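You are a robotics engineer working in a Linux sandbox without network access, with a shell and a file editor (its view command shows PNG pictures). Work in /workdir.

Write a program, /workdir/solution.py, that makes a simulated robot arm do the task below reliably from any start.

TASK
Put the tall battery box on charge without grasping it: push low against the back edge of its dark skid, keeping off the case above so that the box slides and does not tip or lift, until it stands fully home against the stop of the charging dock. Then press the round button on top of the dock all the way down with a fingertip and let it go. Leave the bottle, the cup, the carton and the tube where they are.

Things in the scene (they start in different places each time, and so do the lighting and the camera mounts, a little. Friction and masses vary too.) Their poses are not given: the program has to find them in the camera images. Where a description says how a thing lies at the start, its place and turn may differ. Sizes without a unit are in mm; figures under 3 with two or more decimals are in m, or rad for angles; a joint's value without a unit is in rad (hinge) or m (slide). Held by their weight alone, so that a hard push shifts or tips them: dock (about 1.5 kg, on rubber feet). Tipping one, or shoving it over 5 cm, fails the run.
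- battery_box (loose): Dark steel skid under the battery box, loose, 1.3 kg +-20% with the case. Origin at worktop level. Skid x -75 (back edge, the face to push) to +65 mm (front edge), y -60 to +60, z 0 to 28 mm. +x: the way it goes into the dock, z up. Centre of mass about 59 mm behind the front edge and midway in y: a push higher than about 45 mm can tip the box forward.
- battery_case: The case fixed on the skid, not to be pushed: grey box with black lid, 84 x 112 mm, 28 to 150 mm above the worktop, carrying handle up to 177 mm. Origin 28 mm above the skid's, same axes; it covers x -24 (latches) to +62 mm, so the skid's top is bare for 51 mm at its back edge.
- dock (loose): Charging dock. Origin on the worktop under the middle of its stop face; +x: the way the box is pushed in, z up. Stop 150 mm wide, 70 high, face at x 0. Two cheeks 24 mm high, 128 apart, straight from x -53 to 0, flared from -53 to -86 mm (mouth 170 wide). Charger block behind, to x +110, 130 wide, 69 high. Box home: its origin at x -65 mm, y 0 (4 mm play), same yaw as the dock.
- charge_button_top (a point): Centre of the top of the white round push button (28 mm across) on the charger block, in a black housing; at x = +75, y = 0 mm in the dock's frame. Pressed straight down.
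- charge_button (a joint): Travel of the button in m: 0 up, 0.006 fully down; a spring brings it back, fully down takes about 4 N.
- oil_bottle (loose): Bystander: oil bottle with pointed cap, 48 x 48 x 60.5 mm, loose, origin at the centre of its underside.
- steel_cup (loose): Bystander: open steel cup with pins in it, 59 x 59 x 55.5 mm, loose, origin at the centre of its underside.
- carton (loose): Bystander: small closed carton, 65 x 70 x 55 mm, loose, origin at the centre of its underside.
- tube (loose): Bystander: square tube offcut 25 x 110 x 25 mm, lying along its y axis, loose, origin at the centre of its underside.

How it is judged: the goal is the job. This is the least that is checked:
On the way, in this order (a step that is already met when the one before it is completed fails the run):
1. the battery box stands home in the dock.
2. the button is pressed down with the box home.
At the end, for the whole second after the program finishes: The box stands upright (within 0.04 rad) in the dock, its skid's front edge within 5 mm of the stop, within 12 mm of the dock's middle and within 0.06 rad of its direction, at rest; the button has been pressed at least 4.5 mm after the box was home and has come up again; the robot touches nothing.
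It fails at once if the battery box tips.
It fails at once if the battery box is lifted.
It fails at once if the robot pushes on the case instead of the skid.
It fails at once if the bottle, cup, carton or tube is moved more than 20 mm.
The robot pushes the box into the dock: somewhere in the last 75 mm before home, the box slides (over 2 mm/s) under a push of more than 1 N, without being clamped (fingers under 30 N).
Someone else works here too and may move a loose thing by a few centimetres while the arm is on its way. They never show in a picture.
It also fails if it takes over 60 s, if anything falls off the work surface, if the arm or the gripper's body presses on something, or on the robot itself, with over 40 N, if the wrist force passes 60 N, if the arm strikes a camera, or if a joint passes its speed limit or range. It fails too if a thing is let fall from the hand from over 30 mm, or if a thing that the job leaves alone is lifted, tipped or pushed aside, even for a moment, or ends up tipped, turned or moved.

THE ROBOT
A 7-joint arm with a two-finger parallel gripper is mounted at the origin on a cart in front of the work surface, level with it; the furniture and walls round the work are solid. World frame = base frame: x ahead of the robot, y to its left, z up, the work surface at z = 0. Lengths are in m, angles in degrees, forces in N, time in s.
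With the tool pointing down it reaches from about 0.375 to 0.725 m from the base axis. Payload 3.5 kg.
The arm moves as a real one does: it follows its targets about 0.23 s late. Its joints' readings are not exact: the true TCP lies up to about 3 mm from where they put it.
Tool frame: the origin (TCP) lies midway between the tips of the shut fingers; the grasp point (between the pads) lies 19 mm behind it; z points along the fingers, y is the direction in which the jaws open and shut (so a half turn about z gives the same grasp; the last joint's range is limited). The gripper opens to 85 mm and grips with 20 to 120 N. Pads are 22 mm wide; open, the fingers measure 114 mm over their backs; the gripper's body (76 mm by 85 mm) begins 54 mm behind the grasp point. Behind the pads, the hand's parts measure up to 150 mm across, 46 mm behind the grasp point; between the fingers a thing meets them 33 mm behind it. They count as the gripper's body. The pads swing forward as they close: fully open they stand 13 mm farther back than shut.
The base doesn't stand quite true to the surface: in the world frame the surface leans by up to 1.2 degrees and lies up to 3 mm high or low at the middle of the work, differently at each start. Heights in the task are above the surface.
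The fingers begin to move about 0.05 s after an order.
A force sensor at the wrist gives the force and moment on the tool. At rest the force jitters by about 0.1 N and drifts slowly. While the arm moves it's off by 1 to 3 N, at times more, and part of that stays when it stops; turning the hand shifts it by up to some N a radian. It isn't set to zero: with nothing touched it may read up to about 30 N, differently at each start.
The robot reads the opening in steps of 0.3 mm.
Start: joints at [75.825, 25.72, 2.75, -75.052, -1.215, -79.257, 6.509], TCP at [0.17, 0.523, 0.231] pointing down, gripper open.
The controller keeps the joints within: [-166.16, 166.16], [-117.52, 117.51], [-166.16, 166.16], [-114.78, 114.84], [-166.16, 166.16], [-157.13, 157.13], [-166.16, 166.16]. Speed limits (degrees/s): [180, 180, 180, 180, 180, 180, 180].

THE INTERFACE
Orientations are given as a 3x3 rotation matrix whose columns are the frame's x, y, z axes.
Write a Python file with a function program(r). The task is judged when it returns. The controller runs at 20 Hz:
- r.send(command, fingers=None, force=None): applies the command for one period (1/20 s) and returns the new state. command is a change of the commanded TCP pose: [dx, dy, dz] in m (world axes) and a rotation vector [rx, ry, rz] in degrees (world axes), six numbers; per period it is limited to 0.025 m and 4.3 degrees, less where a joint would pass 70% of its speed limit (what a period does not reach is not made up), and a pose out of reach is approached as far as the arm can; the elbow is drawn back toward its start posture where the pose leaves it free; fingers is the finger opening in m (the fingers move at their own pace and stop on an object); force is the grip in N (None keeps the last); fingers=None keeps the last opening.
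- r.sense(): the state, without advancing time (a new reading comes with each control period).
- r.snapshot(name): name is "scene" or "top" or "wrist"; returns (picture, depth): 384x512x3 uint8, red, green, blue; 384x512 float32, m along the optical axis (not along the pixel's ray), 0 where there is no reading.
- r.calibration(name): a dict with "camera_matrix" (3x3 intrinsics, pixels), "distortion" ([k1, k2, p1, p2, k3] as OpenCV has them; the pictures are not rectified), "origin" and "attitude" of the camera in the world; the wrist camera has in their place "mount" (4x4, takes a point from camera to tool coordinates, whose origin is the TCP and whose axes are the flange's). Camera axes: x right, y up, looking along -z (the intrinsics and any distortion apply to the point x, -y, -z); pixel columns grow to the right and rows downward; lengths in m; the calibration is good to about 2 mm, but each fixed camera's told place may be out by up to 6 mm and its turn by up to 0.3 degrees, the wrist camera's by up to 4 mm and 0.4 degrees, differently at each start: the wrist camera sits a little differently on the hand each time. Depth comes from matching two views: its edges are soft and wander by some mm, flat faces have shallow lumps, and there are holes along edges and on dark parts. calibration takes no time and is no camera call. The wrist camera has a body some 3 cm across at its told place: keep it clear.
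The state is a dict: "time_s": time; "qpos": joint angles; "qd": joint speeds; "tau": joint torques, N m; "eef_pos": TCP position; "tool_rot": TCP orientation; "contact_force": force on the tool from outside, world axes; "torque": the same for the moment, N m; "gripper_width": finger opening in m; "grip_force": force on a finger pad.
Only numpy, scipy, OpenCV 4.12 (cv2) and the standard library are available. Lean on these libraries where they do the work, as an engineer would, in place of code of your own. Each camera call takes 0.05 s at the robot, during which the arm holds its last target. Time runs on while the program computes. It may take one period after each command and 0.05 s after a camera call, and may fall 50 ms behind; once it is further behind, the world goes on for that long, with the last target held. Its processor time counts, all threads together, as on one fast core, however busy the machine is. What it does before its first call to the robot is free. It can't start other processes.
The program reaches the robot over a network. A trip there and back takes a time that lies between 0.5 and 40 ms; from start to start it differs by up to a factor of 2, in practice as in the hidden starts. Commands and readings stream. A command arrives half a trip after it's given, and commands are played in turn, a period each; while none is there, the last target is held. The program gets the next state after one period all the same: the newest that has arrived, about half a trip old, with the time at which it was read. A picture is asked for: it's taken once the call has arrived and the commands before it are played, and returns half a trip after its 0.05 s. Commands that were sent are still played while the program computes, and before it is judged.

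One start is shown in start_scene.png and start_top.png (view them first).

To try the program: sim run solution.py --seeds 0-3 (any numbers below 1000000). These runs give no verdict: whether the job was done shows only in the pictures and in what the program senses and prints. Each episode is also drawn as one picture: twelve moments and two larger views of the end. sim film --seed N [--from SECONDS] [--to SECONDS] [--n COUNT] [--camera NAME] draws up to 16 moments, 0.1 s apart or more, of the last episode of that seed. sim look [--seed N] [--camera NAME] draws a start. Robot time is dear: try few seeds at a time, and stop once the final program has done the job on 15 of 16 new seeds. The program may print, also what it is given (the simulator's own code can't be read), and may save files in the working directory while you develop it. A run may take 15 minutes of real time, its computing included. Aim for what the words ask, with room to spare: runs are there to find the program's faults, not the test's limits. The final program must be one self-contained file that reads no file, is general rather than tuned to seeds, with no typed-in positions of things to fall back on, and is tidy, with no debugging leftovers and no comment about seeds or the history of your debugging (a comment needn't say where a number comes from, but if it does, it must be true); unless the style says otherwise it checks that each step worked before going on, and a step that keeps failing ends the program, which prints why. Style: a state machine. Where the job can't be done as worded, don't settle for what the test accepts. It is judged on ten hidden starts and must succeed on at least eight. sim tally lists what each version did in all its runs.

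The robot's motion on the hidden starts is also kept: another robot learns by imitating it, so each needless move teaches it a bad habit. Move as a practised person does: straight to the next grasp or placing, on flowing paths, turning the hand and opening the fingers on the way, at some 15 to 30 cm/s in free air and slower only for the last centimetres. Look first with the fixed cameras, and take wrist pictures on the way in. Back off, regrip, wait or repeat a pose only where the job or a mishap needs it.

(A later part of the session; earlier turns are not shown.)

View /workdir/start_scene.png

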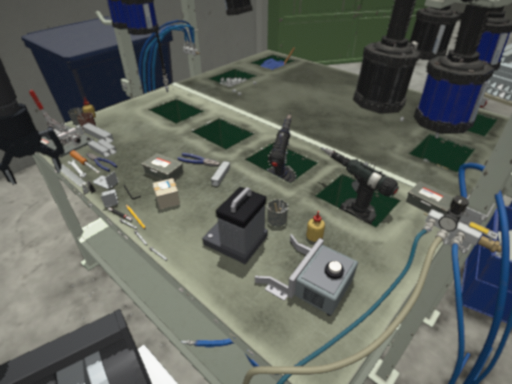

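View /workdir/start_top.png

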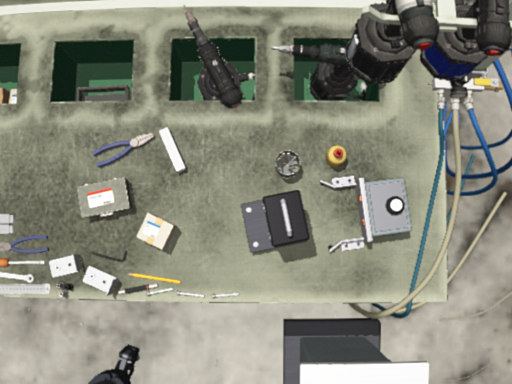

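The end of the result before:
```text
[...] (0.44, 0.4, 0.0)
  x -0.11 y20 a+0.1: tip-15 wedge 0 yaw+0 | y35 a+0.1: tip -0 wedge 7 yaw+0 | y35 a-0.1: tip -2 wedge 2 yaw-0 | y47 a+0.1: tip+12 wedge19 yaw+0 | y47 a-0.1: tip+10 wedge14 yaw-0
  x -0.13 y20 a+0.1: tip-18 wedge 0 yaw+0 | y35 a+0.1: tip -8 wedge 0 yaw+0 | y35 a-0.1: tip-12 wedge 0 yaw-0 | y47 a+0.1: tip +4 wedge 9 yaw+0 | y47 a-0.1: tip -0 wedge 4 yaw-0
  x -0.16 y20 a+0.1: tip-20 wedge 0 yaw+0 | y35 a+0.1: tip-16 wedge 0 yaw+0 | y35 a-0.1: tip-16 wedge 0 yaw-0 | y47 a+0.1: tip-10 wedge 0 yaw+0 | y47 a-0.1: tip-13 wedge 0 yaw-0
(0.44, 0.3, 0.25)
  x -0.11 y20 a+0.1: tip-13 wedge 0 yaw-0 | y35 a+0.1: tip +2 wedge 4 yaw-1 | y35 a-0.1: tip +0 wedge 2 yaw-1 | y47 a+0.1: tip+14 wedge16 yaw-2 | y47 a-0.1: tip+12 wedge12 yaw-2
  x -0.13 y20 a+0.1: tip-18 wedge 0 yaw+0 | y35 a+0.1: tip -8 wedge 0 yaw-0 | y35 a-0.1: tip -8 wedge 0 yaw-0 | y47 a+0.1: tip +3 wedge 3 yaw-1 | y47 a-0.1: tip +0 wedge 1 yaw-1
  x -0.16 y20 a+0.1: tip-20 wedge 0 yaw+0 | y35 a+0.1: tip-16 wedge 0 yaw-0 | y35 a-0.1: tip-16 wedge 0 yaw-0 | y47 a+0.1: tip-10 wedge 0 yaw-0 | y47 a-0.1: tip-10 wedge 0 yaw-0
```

```bash
cd /workdir; python - <<'E'
s=open('solution.py').read()
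def rep(a,b,n=1):
    global s
    assert s.count(a)==n,(a,s.count(a))
    s=s.replace(a,b)
a=s.index('def steer('); b=s.index('class Job:')
s=s[:a]+'''def steer(front, skew):
    """The change, per m pushed, of the pose of the skid's front middle in the dock's frame.

    Pushed by two fingers, the box can run up to `skew` off its heading. That takes up the
    offset; it is turned toward the dock's axis only when that is not enough, and only a little.
    """
    x, y, yaw = front
    course = -np.arctan(1.2 * y / max(THROAT - x, 0.025))
    heading = np.clip(course - np.clip(course, -0.85 * skew, 0.85 * skew), -0.15, 0.15)
    direction = yaw + np.clip(course - yaw, -skew, skew)
    turn = np.clip((heading - yaw) / 0.027, -8.0, 8.0)
    return np.array([np.cos(direction), np.sin(direction), turn])


'''+s[b:]
rep("rate = steer(pose)","rate = steer(pose, skew)")
rep('''        spare = SKID_HALF_WIDTH - arm.state["gripper_width"] / 2 - 0.010
''','''        finger = arm.state["gripper_width"] / 2
        spare = SKID_HALF_WIDTH - finger - 0.010
        skew = np.arctan((finger + 0.002) / MASS_AHEAD)     # keeps the push between the fingers
''')
rep("CHEEK_LENGTH = 0.086\n","MASS_AHEAD = 0.081                      # from the skid's back edge to the centre of mass\nCHEEK_LENGTH = 0.086\nMOUTH_PLAY = 0.025                      # how far off the middle the skid may enter\n")
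rep('''            gap = -relative(self.dock, compose(planar(arm.hand), front))[0]
''','''            x, offset, _ = relative(self.dock, compose(planar(arm.hand), front))
            gap = -x
''')
a=s.index("            if len(loads) > 12:\n"); b=s.index("            coming = planar(arm.heading())")
s=s[:a]+'''            # Until the box has slid for a while, what it takes is known only by its bound.
            sliding = recent = np.median(loads[:3]) + SLIDE_FORCE
            if len(loads) > 30:
                sliding, recent = min(sliding, np.median(loads[8:])), np.median(loads[-12:-2])
            if gap < 0.005 and loads[-1] - recent > SEAT_FORCE:
                return self.cross
            if min(loads[-2:]) - sliding > (JAM_FORCE if len(loads) > 30 else SEAT_FORCE):
                if abs(offset) > MOUTH_PLAY:
                    raise Failure("the box stands too far to one side to be pushed in from behind")
                return self.setback("the box jams on its way in", self.back_off)

'''+s[b:]
open('solution.py','w').write(s)
s=open('fc.py').read().replace("P(.095,.25),P(.095,.2),P(.095,.03)","P(.13,.25),P(.13,.2),P(.13,.045)").replace("P(.07,.03),P(.055,.03)","P(.08,.045),P(.05,.045)").replace("P(.07,.03),P(.07,.27),P(.07,.28)","P(.11,.045),P(.11,.27),P(.11,.28)")
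open('fc.py','w').write(s)
E
mv data/r* old/; (sim run fa.py --seeds 20; sim run fc.py --seeds 10) 2>&1; python sum.py
```

```text
seed 20: ran (18.87 s, 0.11 s of it while the program computed)
  peaks (forces smoothed over 0.04 s; joint_speed as a share of its limit): {'wrist_N': 15.51, 'joint_speed': 0.34}
  printed:
      0.0 s  survey
      0.1 s  approach
      2.9 s  push_
      5.9 s  cross
             box 10.0 mm from the stop, -0.3 mm off the middle, turned 0.003 rad
             the box is not home; trying again
      8.3 s  climb
      9.0 s  approach
     11.2 s  push_
     12.2 s  cross
             box 1.4 mm from the stop, -1.3 mm off the middle, turned -0.003 rad
     15.2 s  press
     16.8 s  release_
             button pressed 6.3 mm
             button up again, 91.1 mm high
    OK
    4600_1231
seed 20 drawn, picture: /workdir/pics/film_32_20.png
1 run
seed 10: stopped at 6.82 s: the arm or the gripper's body pressed on something with over 40 N (gripper body on gun_d_c1) (6.82 s, 0.07 s of it while the program computed)
  peaks (forces smoothed over 0.04 s; joint_speed as a share of its limit): {'wrist_N': 41.46, 'joint_speed': 0.37}
seed 10 drawn, picture: /workdir/pics/film_33_10.png
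1 run
4600_1231 front0 [-130.1   35.7   15.5] off [ 6.4  4.2 -8.2] twist -0.7 unseen 0
   MOVED box 1.68 1.79 [-28.6  10.   -5.9]
   load [ 5.   3.1  2.   1.7  2.3  2.5  2.7  2.8  3.8  4.  -0.4  3.3] | end [ 4.2  4.   3.4  3.1  3.1  5.5  6.9  8.   3.9  3.   2.2  1.2  0.9 -0.6]
   fz -3.3 4.7 leave [ 4.   3.2  1.7  0.5 -0.6 -0.1  0.3 -0.   0.  -0.3] h 4.4
   front held [97.1 -0.8  0.2]
```

```bash
cd /workdir; cat > t13.py <<'E'
import pickle,glob
from solution import *
from scipy.spatial import cKDTree
for k in('6052_1654','6089_1180','6095_960','5972_32','5896_1000'):
    d=pickle.load(open(f'old/r{k}.pkl','rb')); c=d['cal']['top']; v=View(Camera(c),*d['pics'][0][1],c['attitude'],c['origin']); P=v.points[v.valid&(v.height>.065)]; b,dk=d['ev'][0][3:5]
    P=P[(P[:,0]>.3)&(np.linalg.norm(P[:,:2]-b[:2],axis=1)>.11)&(np.linalg.norm(P[:,:2]-compose(dk,[.05,0,0])[:2],axis=1)>.11)]
    H=np.array([[x,y,-z] for x in(-.038,.038) for y,z in((.075,.065),(-.075,.065),(.045,.16),(-.045,.16),(.06,.3),(-.06,.3))]+[[.086,0,-.142]])
    Q=np.vstack([l[1]['eef_pos']+H@l[1]['tool_rot'].T for l in d['log'][12:]]); D,i=cKDTree(P).query(Q); print(k,'clearance %.0f mm'%(D.min()*1e3),P[i[D.argmin()]].round(2))
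E
python t13.py; sed -i 's/P(.13,/P(.10,/g; s/P(.11,/P(.085,/g; s/P(.05,.045)/P(.062,.045)/; s/P(.08,.045)/P(.085,.045)/' fc.py; mv data/r* old/; sim run fc.py --seeds 5; python sum.py
```

```text
6052_1654 clearance 108 mm [0.7  0.16 0.07]
6089_1180 clearance 54 mm [0.76 0.34 0.09]
6095_960 clearance 59 mm [0.77 0.33 0.07]
5972_32 clearance 79 mm [0.77 0.32 0.08]
5896_1000 clearance 79 mm [0.77 0.34 0.1 ]
seed 5: ran (22.42 s, 0.16 s of it while the program computed)
  peaks (forces smoothed over 0.04 s; joint_speed as a share of its limit): {'wrist_N': 17.46, 'joint_speed': 0.27}
  printed:
     10.0 s  survey
     10.0 s  approach
     13.0 s  push
     16.3 s  cross
             box -1.1 mm from the stop, 0.9 mm off the middle, turned -0.003 rad
     19.2 s  press
     20.3 s  release
             button pressed 6.7 mm
             button up again, 91.6 mm high
    OK
    5579_519
seed 5 drawn, picture: /workdir/pics/film_34_5.png
1 run
5579_519 front0 [-158.    15.6   -9.4] off [6.  0.6 9.1] twist -0.3 unseen 0
   load [3.2 2.6 2.5 3.  2.9 2.4 4.1 3.8 3.9] | end [ 4.   3.9  3.9  3.9  4.   3.7  5.5  6.4  7.2  7.5  7.7  3.1 -0.5 -0. ]
   fz -1.4 5.9 leave [ 5.7  5.8  5.9  2.2  0.6 -0.2  0.1  0.3  0.3  1.2] h 3.3
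   front [-156.7   15.8   -9.1] [-126.6   10.2   -3.3] [-90.2   4.2  -1.5] [-55.5  -0.1  -1.9] [-19.8   0.1  -0.6] held [86.5 -1.2 -0.7]
```

```bash
cd /workdir; mv data/r* old/; sim run fc.py --seeds 7; python sum.py; sed -n '1,32p;/-- the job/,$p' solution.py; awk 'length>100' solution.py
```

```text
seed 7: ran (21.58 s, 0.22 s of it while the program computed)
  peaks (forces smoothed over 0.04 s; joint_speed as a share of its limit): {'wrist_N': 15.9, 'joint_speed': 0.24}
  printed:
      9.3 s  survey
      9.3 s  approach
     11.9 s  push
     15.1 s  cross
             box -1.7 mm from the stop, -0.4 mm off the middle, turned 0.009 rad
     18.0 s  press
     19.5 s  release
             button pressed 6.4 mm
             button up again, 91.1 mm high
    OK
    4858_1033
seed 7 drawn, picture: /workdir/pics/film_35_7.png
1 run
4858_1033 front0 [-142.1   42.1    5.5] off [ 2.5 -0.   3.1] twist -1.0 unseen 0
   load [2.7 2.6 1.6 0.8 1.2 1.6 1.9 2.4 2.5] | end [ 2.4  2.5  2.4  2.5  2.1  2.2  4.2  5.7  7.2  7.3  6.8  2.  -1.1 -0.5]
   fz -1.5 4.6 leave [ 2.7  2.5  2.5 -0.7  0.8  0.3  0.2  0.2  0.5 -0.6] h 3.5
   front [-140.    40.     3.8] [-111.2   25.7   -5.3] [-81.3  11.5  -6.5] [-49.7   1.3  -2.3] [-16.   -0.4  -0.1] held [86.9 -1.6  0.2]
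"""Push the battery box into its charging dock, then press the charge button.

Two fingertips, held apart, push low on the skid's back edge and steer it. The top
camera follows box and dock; the wrist camera ties them to the hand and checks the
result; the wrist force tells when the box is at the stop and the button is down.

A planar pose is an array (x, y, yaw). Units are m, rad, N and s.
"""
from collections import namedtuple

import cv2
import numpy as np
from scipy.interpolate import BSpline
from scipy.spatial.transform import Rotation

cv2.setNumThreads(1)

# The things, each in its own frame.
SKID_BACK, SKID_FRONT, SKID_HALF_WIDTH = -0.075, 0.065, 0.060
MASS_AHEAD = 0.081                      # from the skid's back edge to the centre of mass
CHEEK_LENGTH = 0.086
MOUTH_PLAY = 0.025                      # how far off the middle the skid may enter
THROAT = -0.053                         # where the dock's cheeks become straight
BUTTON = np.array([0.075, 0.0, 0.091])


class Failure(Exception):
    """The job cannot go on; the message says why."""


# ---------------------------------------------------------------- planar poses

# ---------------------------------------------------------------- the job

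# A far skid is reached by leaning the hand toward the base: mostly sideways, as the case stands
# in front. The fingers then stand closer together, so that both still meet the skid's edge.
# Each pair gives the value for an upright hand and for full lean.
PITCH, ROLL = (0.0, 0.08), (0.0, 0.27)
PUSH_OPENING = (0.070, 0.040)
PUSH_HEIGHT = (0.004, 0.013)            # of the TCP; parted fingertips stand higher than it
OPEN = 0.085
STANDOFF = 0.016                        # how far behind the skid the fingers come down
SINK = 0.012                            # per m pushed, so that friction holds the skid down
PAD = 0.011                             # half the width of a finger
TOUCH = SKID_BACK - PAD                 # x of the TCP in the box's frame while it pushes
CLEAR_HEIGHT = 0.225                    # over the box's handle
LOW_STRETCH = 0.075                     # the end of the approach, down among the things
LOOK_INTERVAL = 0.4
PUSH_SPEED, SEAT_SPEED, PRESS_SPEED = 0.07, 0.012, 0.012
SLIDE_FORCE = 5.0                       # the most that the sliding box is expected to take
SEAT_FORCE, JAM_FORCE = 2.2, 5.0        # over what it does take
PRESS_FORCE = 7.0
TRIES = 3


def steer(front, skew):
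    """The change, per m pushed, of the pose of the skid's front middle in the dock's frame.

    Pushed by two fingers, the box can run up to `skew` off its heading. That takes up the
    offset; it is turned toward the dock's axis only when that is not enough, and only a little.
    """
    x, y, yaw = front
    course = -np.arctan(1.2 * y / max(THROAT - x, 0.025))
    heading = np.clip(course - np.clip(course, -0.85 * skew, 0.85 * skew), -0.15, 0.15)
    direction = yaw + np.clip(course - yaw, -skew, skew)
    turn = np.clip((heading - yaw) / 0.027, -8.0, 8.0)
    return np.array([np.cos(direction), np.sin(direction), turn])


class Job:
    """The state machine: each state is a method that returns the next state, or None."""

    def __init__(self, robot):
        self.arm = Arm(robot)
        self.box = self.dock = self.table = None
        self.top_offset = np.zeros(3)   # corrects the top camera's told place
        self.registered = False         # whether the wrist camera has supplied that correction
        self.standoff = STANDOFF
        self.looked = 0.0               # time of the last top picture
        self.stroke = 0.0               # the button's travel, as felt
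        self.setbacks = 0

    def run(self):
        state = self.survey
        while state is not None:
            print(f"{self.arm.time:5.1f} s  {state.__name__}")
            self.arm.restart_clock()
            state = state()

    def setback(self, reason, remedy):
        self.setbacks += 1
        if self.setbacks >= TRIES or self.arm.time > 45:
            raise Failure(reason)
        print(f"         {reason}; trying again")
        return remedy

    # Hand poses and moves

    def spot(self, frame, x, height):
        """The upright hand on the x axis of `frame`, facing along it."""
        return np.r_[place(frame, [x, 0, height], self.table), frame[2], 0, 0]

    def behind_skid(self, gap, height, lean):
        """The hand with its axis through a point `gap` short of pushing on the skid."""
        base_x, base_y, _ = relative(self.box, np.zeros(3))
        target = self.spot(self.box, TOUCH - gap, 0.02)
        target[4] = np.sign(base_x) * np.interp(lean, (0, 1), PITCH)
        target[5] = -np.sign(base_y) * np.interp(lean, (0, 1), ROLL)
        target[:3] += shaft(target) * (height - 0.02)
        return target

    def lean_needed(self):
        """The least lean, 0 to 1, that brings the way down behind the skid within reach."""
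        def excess(lean):
            return max(stretch(self.behind_skid(self.standoff, height, lean))
                       for height in (0.01, 0.15)) - REACH

        upright = excess(0.0)
        if upright <= 0:
            return 0.0
        leaning = excess(1.0)
        if leaning > 0.012:
            raise Failure("the back of the skid is out of reach")
        return min(upright / (upright - leaning), 1.0)

    def nudged(self, back, up):
        """The hand's target, drawn back, and raised along its own axis."""
        target = self.arm.target
        ahead = np.r_[np.cos(target[3]), np.sin(target[3]), 0]
        return target + np.r_[up * shaft(target) - back * ahead, 0, 0, 0]

    def leaving(self, rise):
        """Corners away from the skid: straight back first, or the fingers would drag it up."""
        return [self.arm.target, self.nudged(0.008, -0.0005), self.nudged(0.022, 0),
                self.nudged(0.016, rise)]

    def height(self, hand):
        return hand[2] - level(self.table, hand[:2])

    def follow(self, glide, fingers=None):
        while not glide.done:
            self.arm.move(glide.advance(self.arm.tick()), fingers)

    def rise(self, distance, fingers=None):
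        corners = [self.nudged(0, share * distance) for share in (0, 0.5, 1)]
        self.follow(Glide(corners, end_speed=0.02, start_speed=0.04), fingers)

    # Looking

    def look(self):
        """Update box and dock from the top camera; returns the box as seen from the hand."""
        view, hand = self.arm.top_view(self.top_offset, self.table)
        self.table, self.looked = view.table, self.arm.time
        box, dock = view.locate(BOX, self.box), view.locate(DOCK, self.dock)
        if dock is not None:
            same = self.dock is not None and apart(dock, self.dock) < 0.002
            self.dock = compose(self.dock, relative(self.dock, dock) / 2) if same else dock
        if box is None:
            return None
        self.box = box
        return relative(planar(hand), box)

    def shift_top(self, shift):
        """Move the top camera, and all that it has found, by (x, y, z)."""
        self.top_offset = self.top_offset + shift
        self.table = self.table + [0, 0, shift[2]]
        self.box, self.dock = self.box + shift * [1, 1, 0], self.dock + shift * [1, 1, 0]

    def register(self):
        """See the skid from the wrist, and bring the top camera and the hand to agree on it."""
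        view, hand = self.arm.wrist_view()
        seen = view.locate(BOX, self.box)
        if seen is None or apart(seen, self.box) > 0.025:
            return False
        room = view.room_behind(seen)
        if room < 2 * PAD + 0.008:
            raise Failure("there is no room for the fingers behind the skid")
        self.standoff = min(STANDOFF, room / 2 - PAD)
        twist = wrap(self.box[2] - seen[2])
        seen = compose(planar(hand) + [0, 0, twist], relative(planar(hand), seen))
        rise = level(view.table, hand[:2]) - level(self.table, hand[:2])
        self.arm.add_twist(twist)
        self.shift_top(np.r_[seen[:2] - self.box[:2], rise])
        return True

    def inspect(self):
        """Find the dock from the wrist; returns the skid's front in the dock's frame, or None."""
        view, _ = self.arm.wrist_view()
        dock = view.locate(DOCK, self.dock)
        if dock is None:
            return None
        self.dock, self.table = dock, view.table
        box = view.locate(BOX, compose(dock, [-SKID_FRONT, 0, 0]))
        if box is None or view.agreement(BOX, box) < 0.92:
            return None
        self.box = box
        return relative(dock, compose(box, [SKID_FRONT, 0, 0]))

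    # States

    def survey(self):
        """Find box and dock from above."""
        for _ in range(TRIES):
            self.look()
            if self.box is not None and self.dock is not None:
                return self.approach
        raise Failure(f"the {'battery box' if self.box is None else 'dock'} is not to be seen")

    def approach(self):
        """Fly to the back of the skid and come down behind it, watching the box."""
        arm = self.arm
        start = arm.target
        top = min(self.height(start), CLEAR_HEIGHT)

        def plan():
            lean = self.lean_needed()
            low = np.interp(lean, (0, 1), PUSH_HEIGHT)
            down = [self.behind_skid(self.standoff, height, lean) for height in (top, 0.07, low)]
            return ([start, *down, self.behind_skid(0.003, low, lean)],
                    np.interp(lean, (0, 1), PUSH_OPENING) if self.registered else OPEN)

        corners, opening = plan()
        glide = Glide(corners, end_speed=0.04)
        unloaded, confirm, deadline = arm.force, False, arm.time + 10
        while not glide.done:
            if arm.time > deadline:
                raise Failure("the hand does not get down behind the skid")
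            height = self.height(arm.hand)
            pointed = planar(arm.hand) - shaft(arm.target) * [height, height, 0]
            in_sight = height < 0.18 and abs(relative(self.box, pointed)[1]) < 0.015
            top_due = confirm or arm.time - self.looked > LOOK_INTERVAL
            wrist_due = in_sight and not self.registered and not top_due
            settled = self.registered and glide.off_aim < 0.015
            room = np.inf if settled else glide.left - LOW_STRETCH
            arm.move(glide.advance(arm.tick(wrist_due or top_due), room), opening)
            if glide.left > LOW_STRETCH:
                unloaded = arm.force
            elif arm.force[2] - unloaded[2] > 8:
                return self.setback("the fingers came down on something", self.back_off)
            if wrist_due:
                self.registered, confirm = self.register(), True
            elif top_due:
                before = self.box
                self.look()
                if confirm and self.registered and apart(before, self.box) > 0.005:
                    # The box was moved between the two cameras' pictures.
                    self.shift_top(-self.top_offset)
                    self.registered = False
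                confirm = False
            if wrist_due or top_due:
                corners, opening = plan()
                glide.aim(corners)
        return self.push

    def push(self):
        """Steer the box into the dock, and creep the last bit until the stop is felt."""
        arm = self.arm
        # The middle of the skid's front edge, in the hand's frame.
        front = np.array([SKID_FRONT - TOUCH, relative(planar(arm.heading()), self.box)[1], 0.0])
        finger = arm.state["gripper_width"] / 2
        spare = SKID_HALF_WIDTH - finger - 0.010
        skew = np.arctan((finger + 0.002) / MASS_AHEAD)     # keeps the push between the fingers
        speed, loads, deadline = 0.04, [], arm.time + 10
        while arm.time < deadline:
            x, offset, _ = relative(self.dock, compose(planar(arm.hand), front))
            gap = -x
            loads.append(-arm.force[:2] @ rot2(self.dock[2])[:, 0])
            if gap < -0.005:
                return self.cross
            # Until the box has slid for a while, what it takes is known only by its bound.
            sliding = recent = np.median(loads[:3]) + SLIDE_FORCE
            if len(loads) > 30:
                sliding, recent = min(sliding, np.median(loads[8:])), np.median(loads[-12:-2])
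            if gap < 0.005 and loads[-1] - recent > SEAT_FORCE:
                return self.cross
            if min(loads[-2:]) - sliding > (JAM_FORCE if len(loads) > 30 else SEAT_FORCE):
                if abs(offset) > MOUTH_PLAY:
                    raise Failure("the box stands too far to one side to be pushed in from behind")
                return self.setback("the box jams on its way in", self.back_off)

            coming = planar(arm.heading())
            pose = relative(self.dock, compose(coming, front))
            rate = steer(pose, skew)
            top_due = arm.time - self.looked > LOOK_INTERVAL and gap > 0.008
            span = arm.tick(top_due)
            cruise = PUSH_SPEED / np.hypot(1, 0.1 * rate[2])
            speed = min(speed + 0.1 * span, np.clip(-2.5 * (pose[0] + 0.002), SEAT_SPEED, cruise))
            dx, dy, turn = compose(compose(self.dock, pose + rate * speed * span), -front) - coming
            dz = self.table[:2] @ [dx, dy] - SINK * speed * span
            arm.move(arm.target + [dx, dy, dz, turn, 0, 0])

            if top_due:
                self.box = compose(planar(arm.hand), front - [SKID_FRONT, 0, 0])
                dock = self.dock
                held = self.look()
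                if gap < CHEEK_LENGTH + 0.02 and apart(dock, self.dock) > 0.012:
                    return self.setback("the dock gives way", self.back_off)
                if held is None:
                    continue
                if abs(compose(held, [SKID_BACK, 0, 0])[1]) > spare or abs(held[2]) > 0.15:
                    return self.setback("the box has left the fingers", self.back_off)
                front[:2] += 0.6 * (compose(held, [SKID_FRONT, 0, 0]) - front)[:2]
        return self.setback("the box does not reach the stop", self.back_off)

    def back_off(self):
        """Leave the skid backward and upward, and look again."""
        rise = max(0.09 - self.height(self.arm.target), 0.02)
        self.follow(Glide(self.leaving(rise), end_speed=0.02, start_speed=0.04))
        self.look()
        return self.approach

    def cross(self):
        """Leave the skid, fly over the box to the button, and see on the way that it is home."""
        arm = self.arm
        arm.true_up_target()
        leaving = self.leaving(CLEAR_HEIGHT)

        def corners():
            return [*leaving, self.spot(self.dock, BUTTON[0], CLEAR_HEIGHT + 0.01),
                    self.spot(self.dock, BUTTON[0], BUTTON[2] + 0.008)]

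        glide = Glide(corners(), end_speed=PRESS_SPEED, start_speed=0.04)
        home, misses, deadline = False, 0, arm.time + 8
        while not glide.done:
            if arm.time > deadline:
                raise Failure("the hand does not get over the button")
            due = not home and relative(self.dock, planar(arm.hand))[0] > BUTTON[0] - 0.03
            room = np.inf if home and glide.off_aim < 0.015 else glide.left - 0.05
            arm.move(glide.advance(arm.tick(due), room), 0.0 if home else None)
            if not due:
                continue
            front = self.inspect()
            if front is None:
                misses += 1
                if misses >= TRIES:
                    return self.setback("the box is not seen in the dock", self.climb)
                continue
            x, y, yaw = front
            print(f"         box {-x * 1e3:.1f} mm from the stop, {y * 1e3:.1f} mm off the middle,"
                  f" turned {yaw:.3f} rad")
            home = x > -0.0035 and abs(y) < 0.009 and abs(yaw) < 0.05
            if not home:
                return self.setback("the box is not home", self.climb)
            glide.aim(corners())
        return self.press

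    def climb(self):
        """Get above the box's handle, to go back behind the box."""
        self.rise(max(CLEAR_HEIGHT - self.height(self.arm.target), 0.01))
        return self.approach

    def press(self):
        """Press until the button's soft spring gives way to its hard end."""
        arm = self.arm
        heights, forces, self.stroke = [], [], 0.0
        while self.height(arm.target) > BUTTON[2] - 0.016:
            arm.move(self.nudged(0, -PRESS_SPEED * arm.tick()))
            heights.append(self.height(arm.hand))
            forces.append(arm.force[2])
            free = [f for f, h in zip(forces, heights) if h > BUTTON[2] + 0.003] or forces[:1]
            loads = np.array(forces) - np.median(free)
            if loads[-1] > PRESS_FORCE:
                self.stroke = heights[np.flatnonzero(loads < 0.8)[-1]] - heights[-1]
                break
        return self.release

    def release(self):
        """Lift off the button, and check that it went down and has come up again."""
        self.rise(0.065)
        print(f"         button pressed {self.stroke * 1e3:.1f} mm")
        if self.stroke < 0.004:
            return self.setback("the button did not go down", self.aim_again)
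        for _ in range(TRIES):
            view, _ = self.arm.wrist_view()
            height = view.height_of(place(self.dock, BUTTON, self.table))
            if height is not None and height > BUTTON[2] - 0.003:
                print(f"         button up again, {height * 1e3:.1f} mm high")
                return None
        raise Failure("the button is not seen to come up again")

    def aim_again(self):
        """Find the button anew from the wrist and come down to it."""
        self.rise(0.05, OPEN)
        if self.inspect() is None:
            raise Failure("the wrist camera does not find the dock")
        down = [self.spot(self.dock, BUTTON[0], BUTTON[2] + up) for up in (0.06, 0.008)]
        self.follow(Glide([self.arm.target, *down], end_speed=PRESS_SPEED), 0.0)
        return self.press


def program(r):
    try:
        Job(r).run()
        print("The battery box is on charge.")
    except Failure as failure:
        print(f"Stopped: {failure}.")
                 mirrored(line((0.100, 0.0628), (0.020, 0.0628), 0.067, 0.067, EITHER, 10)),  # block
```

```bash
cd /workdir; python - <<'E'
s=open('solution.py').read()
def rep(a,b,n=1):
    global s
    assert s.count(a)==n,(a,s.count(a))
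    s=s.replace(a,b)
rep("(JAM_FORCE if len(loads) > 30 else SEAT_FORCE)","JAM_FORCE")
rep("JAM_FORCE = 2.2, 5.0","JAM_FORCE = 2.2, 4.0")
rep("0.067, 0.067, EITHER, 10)),  # block","0.067, 0.067, EITHER, 10)),")
rep("line((0.1075, -0.055), (0.1075, 0.055), 0.067, 0.067, EITHER, 14),","line((0.1075, -0.055), (0.1075, 0.055), 0.067, 0.067, EITHER, 14),     # block")
open('solution.py','w').write(s)
E
awk 'length>100' solution.py; sim run solution.py --seeds 100-107 2>&1 | grep -v -e survey -e drawn
```

```text
seed 100: ran (11.52 s, 0.12 s of it while the program computed)
  peaks (forces smoothed over 0.04 s; joint_speed as a share of its limit): {'wrist_N': 15.89, 'joint_speed': 0.22}
  printed:
      0.1 s  approach
      3.1 s  push
      5.5 s  cross
             box 0.8 mm from the stop, -0.1 mm off the middle, turned 0.007 rad
      8.4 s  press
      9.5 s  release
             button pressed 6.5 mm
             button up again, 91.7 mm high
    The battery box is on charge.
seed 101: ran (12.04 s, 0.05 s of it while the program computed)
  peaks (forces smoothed over 0.04 s; joint_speed as a share of its limit): {'wrist_N': 13.58, 'joint_speed': 0.21}
  printed:
      0.1 s  approach
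      2.8 s  push
      5.6 s  cross
             box 2.3 mm from the stop, 0.4 mm off the middle, turned 0.040 rad
      8.5 s  press
     10.0 s  release
             button pressed 6.7 mm
             button up again, 91.2 mm high
    The battery box is on charge.
seed 102: ran (11.54 s, 0.07 s of it while the program computed)
  peaks (forces smoothed over 0.04 s; joint_speed as a share of its limit): {'wrist_N': 17.0, 'joint_speed': 0.22}
  printed:
      0.1 s  approach
      2.9 s  push
      5.7 s  cross
             box -0.4 mm from the stop, 1.4 mm off the middle, turned 0.000 rad
      8.6 s  press
      9.5 s  release
             button pressed 6.5 mm
             button up again, 91.7 mm high
    The battery box is on charge.
seed 103: ran (11.33 s, 0.05 s of it while the program computed)
  peaks (forces smoothed over 0.04 s; joint_speed as a share of its limit): {'wrist_N': 15.01, 'joint_speed': 0.33}
  printed:
      0.1 s  approach
      2.6 s  push
      5.1 s  cross
             box 0.0 mm from the stop, 1.0 mm off the middle, turned -0.005 rad
      8.1 s  press
      9.3 s  release
             button pressed 6.7 mm
             button up again, 91.2 mm high
    The battery box is on charge.
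seed 104: ran (12.35 s, 0.06 s of it while the program computed)
  peaks (forces smoothed over 0.04 s; joint_speed as a share of its limit): {'wrist_N': 15.21, 'joint_speed': 0.19}
  printed:
      0.1 s  approach
      3.0 s  push
      6.0 s  cross
             box -0.9 mm from the stop, -0.7 mm off the middle, turned -0.010 rad
      8.8 s  press
     10.3 s  release
             button pressed 5.9 mm
             button up again, 91.0 mm high
    The battery box is on charge.
seed 105: ran (11.8 s, 0.06 s of it while the program computed)
  peaks (forces smoothed over 0.04 s; joint_speed as a share of its limit): {'wrist_N': 14.86, 'joint_speed': 0.24}
  printed:
      0.1 s  approach
      2.6 s  push
      5.6 s  cross
             box 0.2 mm from the stop, 0.4 mm off the middle, turned -0.002 rad
      8.5 s  press
      9.8 s  release
             button pressed 6.5 mm
             button up again, 91.5 mm high
    The battery box is on charge.
seed 106: ran (11.66 s, 0.06 s of it while the program computed)
  peaks (forces smoothed over 0.04 s; joint_speed as a share of its limit): {'wrist_N': 12.94, 'joint_speed': 0.2}
  printed:
      0.1 s  approach
      2.8 s  push
      5.5 s  cross
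             box -0.9 mm from the stop, -0.5 mm off the middle, turned 0.004 rad
      8.4 s  press
      9.7 s  release
             button pressed 6.8 mm
             button up again, 91.4 mm high
    The battery box is on charge.
seed 107: ran (11.35 s, 0.05 s of it while the program computed)
  peaks (forces smoothed over 0.04 s; joint_speed as a share of its limit): {'wrist_N': 19.18, 'joint_speed': 0.36}
  printed:
      0.1 s  approach
      2.5 s  push
      5.2 s  cross
             box 0.2 mm from the stop, 1.2 mm off the middle, turned 0.000 rad
      8.1 s  press
      9.3 s  release
             button pressed 6.9 mm
             button up again, 91.4 mm high
    The battery box is on charge.
8 run
```

```bash
cd /workdir; mv data/r* old/; sim run dev.py --seeds 101 | grep -e box -e _; k=$(ls data | grep '^r' | sed 's/^r//; s/.pkl//'); python show.py $k; python sum.py; cat > t14.py <<E
import pickle
from solution import *
from t1 import draw
np.set_printoptions(precision=1,suppress=True)
d=pickle.load(open('data/r$k.pkl','rb')); c=d['cal']['wrist']; cam=Camera(c); M=c['mount']; ims=[]; k=d['ev'][-1][4]
for n,p,s,a in [p for p in d['pics'] if p[0]=='wrist'][1:3]:
    v=View(cam,*p,s['tool_rot']@M[:3,:3],s['eef_pos']+s['tool_rot']@M[:3,3]); k=v.locate(DOCK,k); b=v.locate(BOX,compose(k,[-.065,0,0]))
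    print(k*1e3,b if b is None else b*1e3); ims.append(draw(v,p[0],[(DOCK,k),(BOX,b)],2)[:600,170:900])
cv2.imwrite('pics/a.png',np.hstack(ims))
E
python t14.py
```

View /workdir/pics/a.png

```text
  peaks (forces smoothed over 0.04 s; joint_speed as a share of its limit): {'wrist_N': 13.58, 'joint_speed': 0.21}
             box 2.3 mm from the stop, 0.4 mm off the middle, turned 0.040 rad
    5378_1342
seed 101 drawn, picture: /workdir/pics/film_44_101.png
s0 [168.6 523.5 230.9]
look 0.06 held [ 55.1 406.4  16.7] box [537.8 345.1 -91.4] dock [539.3 134.3 -87.6] front [-145.8    3.1   -3.8] [0. 0. 0.] 0.0
look 0.62 held [ 71.7 372.4  14.8] box [537.8 345.1 -91.4] dock [539.3 134.3 -87.6] front [-145.8    3.1   -3.8] [0. 0. 0.] 0.0
look 1.18 held [105.7 218.1   9. ] box [537.8 345.1 -91.4] dock [539.3 134.3 -87.6] front [-145.8    3.1   -3.8] [0. 0. 0.] 0.0
look 1.74 held [109.7  60.1   2.8] box [537.8 345.1 -91.2] dock [539.3 134.3 -87.6] front [-145.8    3.3   -3.6] [0. 0. 0.] 0.0
register 2.05 held True box [541.7 340.5 -91.2] dock [543.2 129.6 -87.6] front [-145.8    3.3   -3.6] [ 3.9 -4.6  5. ] -1.72
look 2.16 held [107.    8.8   1.9] box [541.7 340.5 -91.2] dock [543.2 129.6 -87.6] front [-145.8    3.3   -3.6] [ 3.9 -4.6  5. ] -1.72
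look 2.72 held [99.5 -2.1 -0.8] box [541.5 339.5 -91.8] dock [543.3 129.6 -87.7] front [-144.9    2.    -4.1] [ 3.9 -4.6  5. ] -1.72
look 3.28 held [88.6 -0.   0. ] box [540.  329.6 -89.8] dock [543.3 129.6 -87.7] front [-134.9    2.4   -2.1] [ 3.9 -4.6  5. ] -1.72
look 3.84 held [88.6 -0.4  0.4] box [539.8 288.5 -87.6] dock [543.3 129.6 -87.7] front [-93.8   3.1   0.1] [ 3.9 -4.6  5. ] -1.72
look 4.41 held [87.9 -0.   0.4] box [538.6 249.6 -87.3] dock [543.4 129.7 -87.7] front [-55.    0.5   0.5] [ 3.9 -4.6  5. ] -1.72
look 4.92 held [88.7 -0.1  0.2] box [539.9 213.9 -87.5] dock [543.4 129.7 -87.7] front [-19.3   0.1   0.2] [ 3.9 -4.6  5. ] -1.72
5378_1342 front0 [-145.8    3.1   -3.8] off [ 3.9 -4.6  5. ] twist -1.7 unseen 0
   load [3.2 3.1 4.8 4.7 4.3 4.4 3.4] | end [ 3.3  3.6  3.7  3.6  3.5  3.4  4.7  5.9  7.2  7.7  7.4  4.1  0.6 -0.3]
   fz 3.1 5.8 leave [ 4.1  3.8  4.   1.8 -0.4  0.   0.4  0.1  0.1  0.4] h 3.7
   front [-134.9    2.4   -2.1] [-93.8   3.1   0.1] [-55.    0.5   0.5] [-19.3   0.1   0.2] held [88.7 -0.1  0.2]
[  542.2   131.2 -1537.2] [  537.5   198.3 -1499.2]
[  539.9   130.8 -1515.2] [  539.3   190.5 -1520.2]
```

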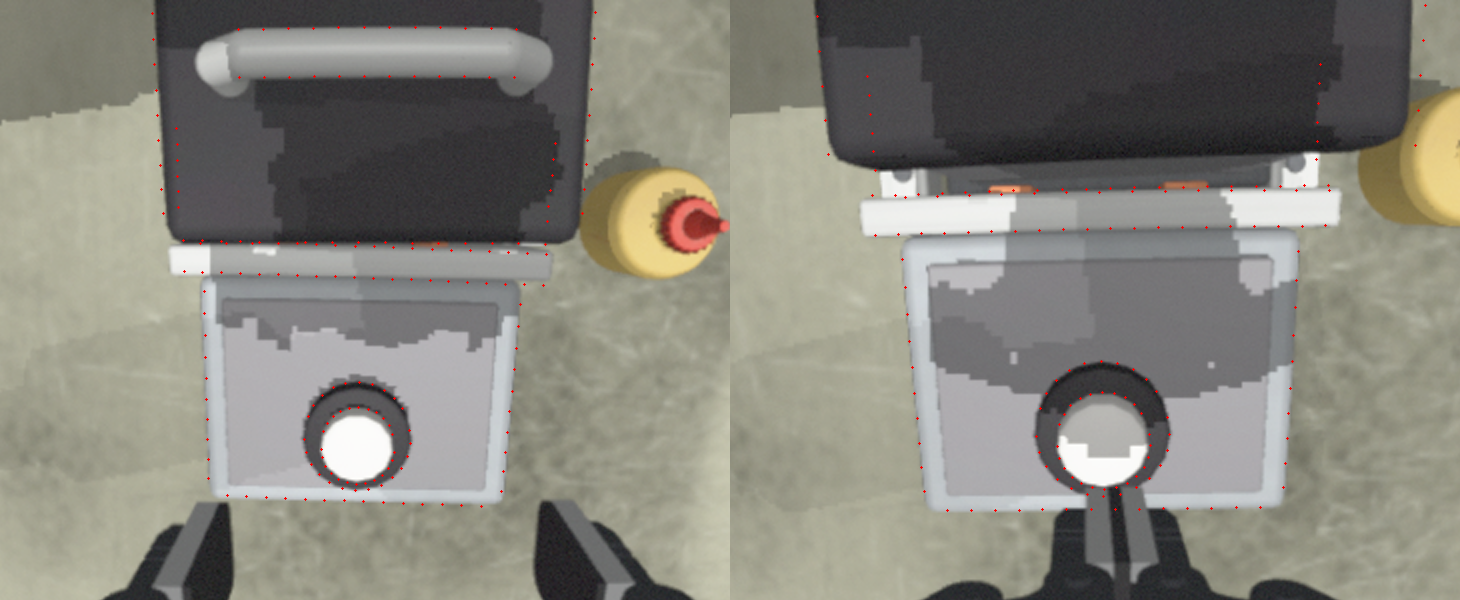

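```bash
cd /workdir; cat > t15.py <<'E'
import pickle,glob,numpy as np
np.set_printoptions(precision=1,suppress=True,linewidth=220)
src=open('solution.py').read(); D=[]
for f in sorted(glob.glob('data/r*.pkl')+glob.glob('old/r*.pkl')):
    d=pickle.load(open(f,'rb')); tc=[l[1]['time_s'] for l in d['log'] if l[3]=='press']
    if not tc: continue
    W=[p for p in d['pics'] if p[0]=='wrist' and p[2]['time_s']<tc[0]]; D.append((d['cal'],W[-1],d['ev'][-1][4],[p for p in d['pics'] if p[0]=='top'][0]))
def test(name,reps):
    s=src
    for a,b in reps: assert a in s,a; s=s.replace(a,b)
    S={};exec(s,S); globals().update(S); R=[];T=[]
    for cal,(n,p,s0,a),k,top in D:
        c=cal['wrist'];M=c['mount']; v=View(Camera(c),*p,s0['tool_rot']@M[:3,:3],s0['eef_pos']+s0['tool_rot']@M[:3,3])
        kw=v.locate(DOCK,k); b=v.locate(BOX,compose(kw,[-.065,0,0])); R.append(relative(kw,compose(b,[.065,0,0]))*1e3)
        c=cal['top']; T.append(View(Camera(c),*top[1],c['attitude'],c['origin']).locate(DOCK))
    R=np.array(R); print(name,'sd',R.std(0),'\n  yaw',R[:,2].round(),'\n  x',R[:,0]); return np.array(T)*1e3
stop12="line((0.012, -0.070), (0.012, 0.070), 0.070, 0.070, BRIGHT, 20),"
ends=(stop12,stop12+"mirrored(line((0.010, 0.0745), (0.002, 0.0745), 0.070, 0.070, BRIGHT, 4)),mirrored(line((0.012, 0.066), (0.012, 0.073), 0.070, 0.070, BRIGHT, 4)),")
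low=('0.6 * abs(step)','0.25 * abs(step)')
st=('((0.003, 0.03), (0.002, 0.016), (0.0008, 0.006))','((0.003, 0.03), (0.002, 0.016), (0.0015, 0.016), (0.0008, 0.006))')
ctr=("compose(pose, move), np.c_[xy, z]","compose(pose, move), np.c_[xy, z]")
t0=test('base',[])
for n,r in(('ends',[ends]),('low',[low]),('ends+low',[ends,low]),('stage',[st])): print('  top change',abs(test(n,r)-t0).max(0))
E
python t15.py
```

```text
base sd [ 1.2  0.7 11.1] 
  yaw [ 38.   0.  -3.   3.   8.  -3.   0.   2. -23.  -9.  -3.   7.   0.   2.  -2.  -5.  -3. -10.   0.] 
  x [-2.3  0.  -1.4  1.7  1.6 -1.1 -0.   1.9 -1.6  0.5  1.1 -1.1 -0.4 -1.3 -0.7 -0.   0.6 -0.6  0.8]
ends sd [1.2 0.8 8.7] 
  yaw [ 24.   0.   0.  11.   6.  -0.  -3.   2. -16. -12.  -7.   8.   0.   4.  -2.  -5.  -3.  -9.  -5.] 
  x [-2.2  0.  -1.7  1.5  1.7 -1.1 -0.   1.9 -1.3  0.5  1.2 -1.4 -0.6 -1.1 -0.7 -0.3  0.6 -0.7  0.7]
  top change [0.3 0.2 5. ]
low sd [ 1.1  0.8 12. ] 
  yaw [ 34.   0.  -3.   3.   8.  -3.   0.   3. -34. -12.  -3.   7.   0.   1.  -2.  -5.  -4. -10.  -3.] 
  x [-2.3  0.  -1.4  1.5  1.6 -1.1 -0.   1.7 -1.4  0.4  1.1 -1.1 -0.4 -1.2 -1.1 -0.2  0.7 -0.7  0.7]
  top change [0.3 0.2 3. ]
ends+low sd [ 1.2  0.8 10.5] 
  yaw [ 34.   0.   0.  11.   6.  -1.  -3.   2. -16. -15.  -7.   8.   0.   6.  -2.  -5.  -3.  -9.  -5.] 
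  x [-2.3  0.  -1.7  1.5  1.6 -1.1 -0.   1.9 -1.3  0.5  1.2 -1.4 -0.6 -1.1 -1.1 -0.3  0.6 -0.7  0.7]
  top change [0.3 0.2 5. ]
stage sd [ 1.1  0.7 11.8] 
  yaw [ 34.   0.   0.   4.   9.  -3.   0.   3. -33.  -9.  -3.   7.   0.   2.  -2.  -5.  -4. -10.  -3.] 
  x [-2.3 -0.  -1.4  1.6  1.5 -1.1 -0.   1.9 -1.3  0.5  1.1 -1.1 -0.4 -1.3 -0.7 -0.   0.6 -0.6  0.7]
  top change [0.2 0.  3. ]
```

```bash
cd /workdir; python - <<'E'
s=open('solution.py').read()
a="                 line((0.012, -0.070), (0.012, 0.070), 0.070, 0.070, BRIGHT, 20),\n"
assert s.count(a)==1
s=s.replace(a,a+"                 mirrored(line((0.010, 0.0745), (0.002, 0.0745), 0.070, 0.070, BRIGHT, 4)),\n                 mirrored(line((0.012, 0.066), (0.012, 0.073), 0.070, 0.070, BRIGHT, 4)),\n")
open('solution.py','w').write(s)
E
sim run solution.py --seeds 200-207 > f1.txt 2>&1; grep -v -e survey -e drawn -e approach -e printed -e ' s  cross' -e ' s  press' -e ' s  release' f1.txt | sed 's/(forces.*limit)//'
```

```text
seed 200: ran (11.81 s, 0.07 s of it while the program computed)
  peaks : {'wrist_N': 14.43, 'joint_speed': 0.19}
      2.9 s  push
             box 0.2 mm from the stop, 0.2 mm off the middle, turned 0.012 rad
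             button pressed 6.7 mm
             button up again, 91.7 mm high
    The battery box is on charge.
seed 201: ran (11.75 s, 0.05 s of it while the program computed)
  peaks : {'wrist_N': 11.25, 'joint_speed': 0.24}
      3.0 s  push
             box -0.5 mm from the stop, 0.2 mm off the middle, turned 0.006 rad
             button pressed 6.5 mm
             button up again, 91.4 mm high
    The battery box is on charge.
seed 202: ran (12.07 s, 0.07 s of it while the program computed)
  peaks : {'wrist_N': 13.61, 'joint_speed': 0.25}
      2.9 s  push
             box -0.6 mm from the stop, 0.3 mm off the middle, turned 0.000 rad
             button pressed 6.4 mm
             button up again, 91.0 mm high
    The battery box is on charge.
seed 203: ran (12.13 s, 0.07 s of it while the program computed)
  peaks : {'wrist_N': 13.37, 'joint_speed': 0.19}
      3.3 s  push
             box 0.6 mm from the stop, 0.3 mm off the middle, turned 0.005 rad
             button pressed 6.8 mm
             button up again, 91.3 mm high
    The battery box is on charge.
seed 204: ran (12.46 s, 0.06 s of it while the program computed)
  peaks : {'wrist_N': 13.22, 'joint_speed': 0.27}
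      3.1 s  push
             box 0.0 mm from the stop, -0.2 mm off the middle, turned 0.002 rad
             button pressed 6.4 mm
             button up again, 91.6 mm high
    The battery box is on charge.
seed 205: ran (12.46 s, 0.06 s of it while the program computed)
  peaks : {'wrist_N': 15.17, 'joint_speed': 0.18}
      3.0 s  push
             box -0.5 mm from the stop, -0.6 mm off the middle, turned 0.003 rad
             button pressed 6.5 mm
             button up again, 91.3 mm high
    The battery box is on charge.
seed 206: ran (11.45 s, 0.07 s of it while the program computed)
  peaks : {'wrist_N': 14.66, 'joint_speed': 0.24}
      2.9 s  push
             box 1.0 mm from the stop, 0.4 mm off the middle, turned 0.015 rad
             button pressed 6.7 mm
             button up again, 91.4 mm high
    The battery box is on charge.
seed 207: ran (11.49 s, 0.06 s of it while the program computed)
  peaks : {'wrist_N': 18.91, 'joint_speed': 0.22}
      2.8 s  push
             box 0.7 mm from the stop, -0.5 mm off the middle, turned -0.007 rad
             button pressed 6.9 mm
             button up again, 91.5 mm high
    The battery box is on charge.
8 run
```

```bash
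cd /workdir; sim run solution.py --seeds 208-215 > f2.txt 2>&1; grep -v -e survey -e drawn -e approach -e printed -e ' s  cross' -e ' s  press' -e ' s  release' f2.txt | sed 's/(forces.*limit)//'; sim film --seed 208 --n 2 --camera top; sim tally | tail -8
```

```text
seed 208: ran (11.58 s, 0.06 s of it while the program computed)
  peaks : {'wrist_N': 20.93, 'joint_speed': 0.31}
      2.5 s  push
             box -0.9 mm from the stop, 0.4 mm off the middle, turned -0.011 rad
             button pressed 6.8 mm
             button up again, 91.4 mm high
    The battery box is on charge.
seed 209: ran (12.42 s, 0.06 s of it while the program computed)
  peaks : {'wrist_N': 19.22, 'joint_speed': 0.23}
      3.0 s  push
             box 1.1 mm from the stop, -0.0 mm off the middle, turned -0.012 rad
             button pressed 6.7 mm
             button up again, 91.5 mm high
    The battery box is on charge.
seed 210: ran (12.27 s, 0.07 s of it while the program computed)
  peaks : {'wrist_N': 13.06, 'joint_speed': 0.22}
      3.0 s  push
             box 0.2 mm from the stop, -0.1 mm off the middle, turned 0.010 rad
             button pressed 6.4 mm
             button up again, 91.0 mm high
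    The battery box is on charge.
seed 211: ran (11.59 s, 0.05 s of it while the program computed)
  peaks : {'wrist_N': 20.22, 'joint_speed': 0.29}
      2.3 s  push
             box -1.2 mm from the stop, 1.1 mm off the middle, turned 0.005 rad
             button pressed 5.8 mm
             button up again, 90.9 mm high
    The battery box is on charge.
seed 212: ran (11.68 s, 0.06 s of it while the program computed)
  peaks : {'wrist_N': 14.73, 'joint_speed': 0.32}
      2.4 s  push
             box 1.9 mm from the stop, 0.5 mm off the middle, turned 0.024 rad
             button pressed 6.8 mm
             button up again, 91.4 mm high
    The battery box is on charge.
seed 213: ran (12.27 s, 0.07 s of it while the program computed)
  peaks : {'wrist_N': 13.56, 'joint_speed': 0.19}
      3.1 s  push
             box 0.2 mm from the stop, 0.8 mm off the middle, turned -0.003 rad
             button pressed 6.6 mm
             button up again, 91.7 mm high
    The battery box is on charge.
seed 214: ran (11.92 s, 0.07 s of it while the program computed)
  peaks : {'wrist_N': 11.84, 'joint_speed': 0.33}
      2.8 s  push
             box -0.8 mm from the stop, -0.3 mm off the middle, turned 0.000 rad
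             button pressed 6.2 mm
             button up again, 91.3 mm high
    The battery box is on charge.
seed 215: ran (11.5 s, 0.07 s of it while the program computed)
  peaks : {'wrist_N': 16.5, 'joint_speed': 0.31}
      2.7 s  push
             box 1.0 mm from the stop, -0.4 mm off the middle, turned 0.000 rad
             button pressed 6.5 mm
             button up again, 91.3 mm high
    The battery box is on charge.
8 run
picture: /workdir/pics/part_1_208.png
version 6, fc.py: 1 runs, on seeds 10; peak wrist force 12 N, highest fall 0 mm, largest shift of a thing to be left alone 0 mm
version 7, fa.py: 2 runs, on seeds 20; peak wrist force 16 N, highest fall 0 mm, largest shift of a thing to be left alone 0 mm
version 8, fc.py: 1 runs, on seeds 10; peak wrist force 14 N, highest fall 0 mm, largest shift of a thing to be left alone 0 mm
version 9, fc.py: 1 runs, on seeds 10; peak wrist force 42 N, highest fall 0 mm, largest shift of a thing to be left alone 0 mm
version 10, fc.py: 2 runs, on seeds 5,7; peak wrist force 18 N, highest fall 0 mm, largest shift of a thing to be left alone 0 mm
version 11, solution.py: 8 runs, on seeds 100-107; peak wrist force 19 N, highest fall 0 mm, largest shift of a thing to be left alone 0 mm
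version 12, dev.py: 1 runs, on seeds 101; peak wrist force 14 N, highest fall 0 mm, largest shift of a thing to be left alone 0 mm
version 13, solution.py as it stands: 16 runs, on seeds 200-215; peak wrist force 21 N, highest fall 0 mm, largest shift of a thing to be left alone 0 mm
```

```bash
cd /workdir; sim tally; cp $(ls -t pics/film_*_212.png | head -1) pics/last.png; mkdir -p scratch; mv t*.py f?.py f?.txt part?.py p0.py u.py v.py w.py grab.py probe.py dev.py show.py sum.py data old scratch/; rm -rf __pycache__; ls; grep -n -i -e seed -e 'open(' -e debug solution.py; wc -l solution.py
```

View /workdir/pics/last.png

```text
versions 1-1: 6 runs
version 2, probe.py: 1 runs, on seeds 3; peak wrist force 26 N, highest fall 0 mm, largest shift of a thing to be left alone 0 mm
version 3, dev.py: 19 runs, on seeds 0-2,4-8,10-17; peak wrist force 19 N, highest fall 0 mm, largest shift of a thing to be left alone 0 mm
version 4, fa.py: 1 runs, on seeds 20; peak wrist force 18 N, highest fall 0 mm, largest shift of a thing to be left alone 0 mm
version 5, fb.py: 1 runs, on seeds 21; peak wrist force 16 N, highest fall 0 mm, largest shift of a thing to be left alone 0 mm
version 6, fc.py: 1 runs, on seeds 10; peak wrist force 12 N, highest fall 0 mm, largest shift of a thing to be left alone 0 mm
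version 7, fa.py: 2 runs, on seeds 20; peak wrist force 16 N, highest fall 0 mm, largest shift of a thing to be left alone 0 mm
version 8, fc.py: 1 runs, on seeds 10; peak wrist force 14 N, highest fall 0 mm, largest shift of a thing to be left alone 0 mm
version 9, fc.py: 1 runs, on seeds 10; peak wrist force 42 N, highest fall 0 mm, largest shift of a thing to be left alone 0 mm
version 10, fc.py: 2 runs, on seeds 5,7; peak wrist force 18 N, highest fall 0 mm, largest shift of a thing to be left alone 0 mm
version 11, solution.py: 8 runs, on seeds 100-107; peak wrist force 19 N, highest fall 0 mm, largest shift of a thing to be left alone 0 mm
version 12, dev.py: 1 runs, on seeds 101; peak wrist force 14 N, highest fall 0 mm, largest shift of a thing to be left alone 0 mm
version 13, solution.py as it stands: 16 runs, on seeds 200-215; peak wrist force 21 N, highest fall 0 mm, largest shift of a thing to be left alone 0 mm
pics
scratch
solution.py
start_scene.png
start_top.png
810 solution.py
```

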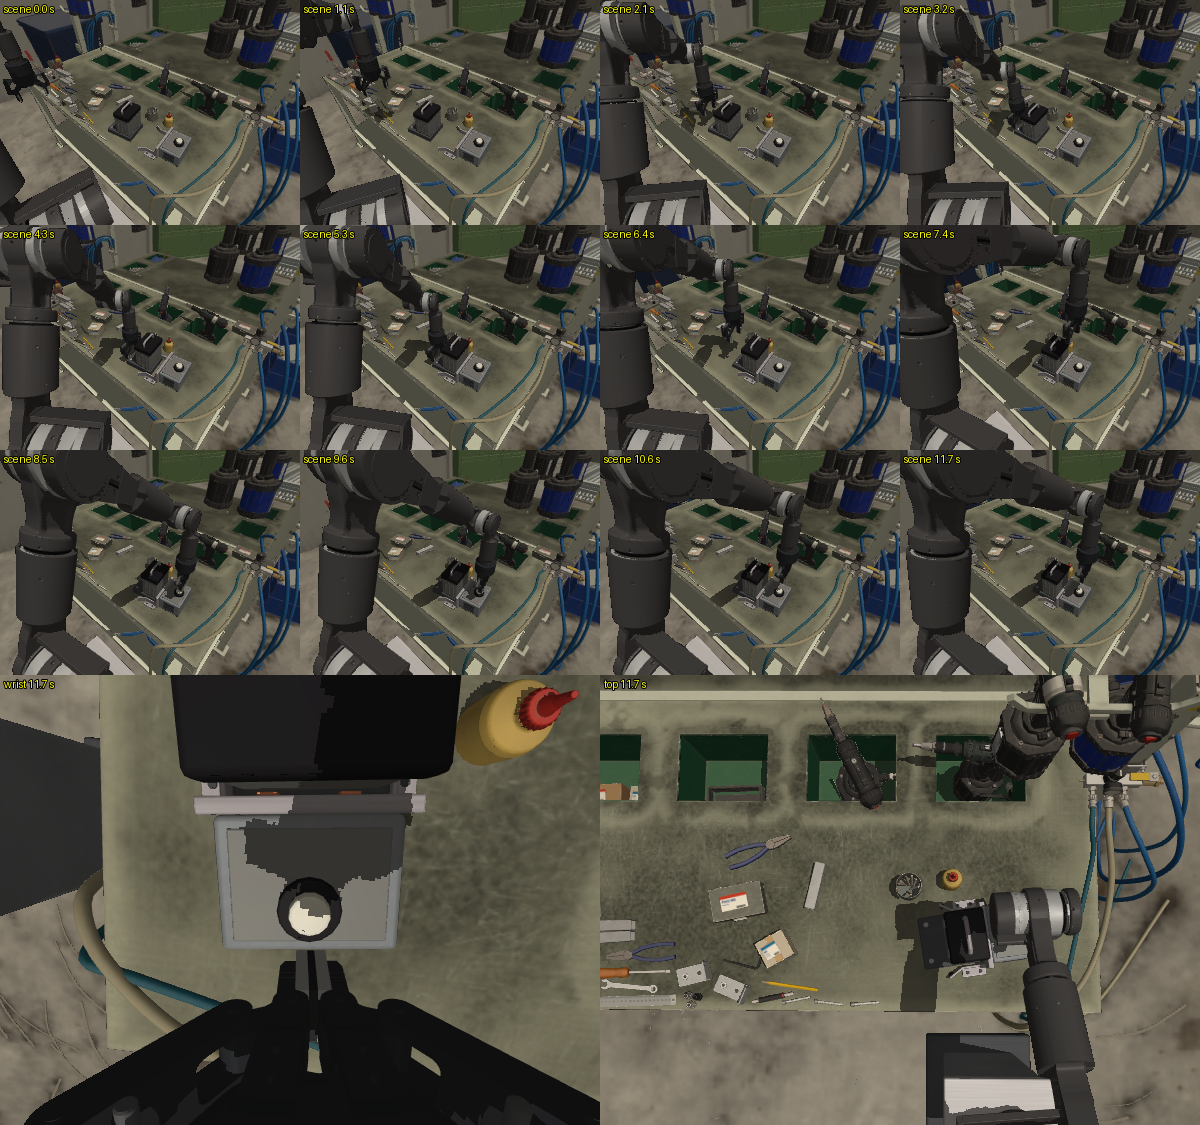

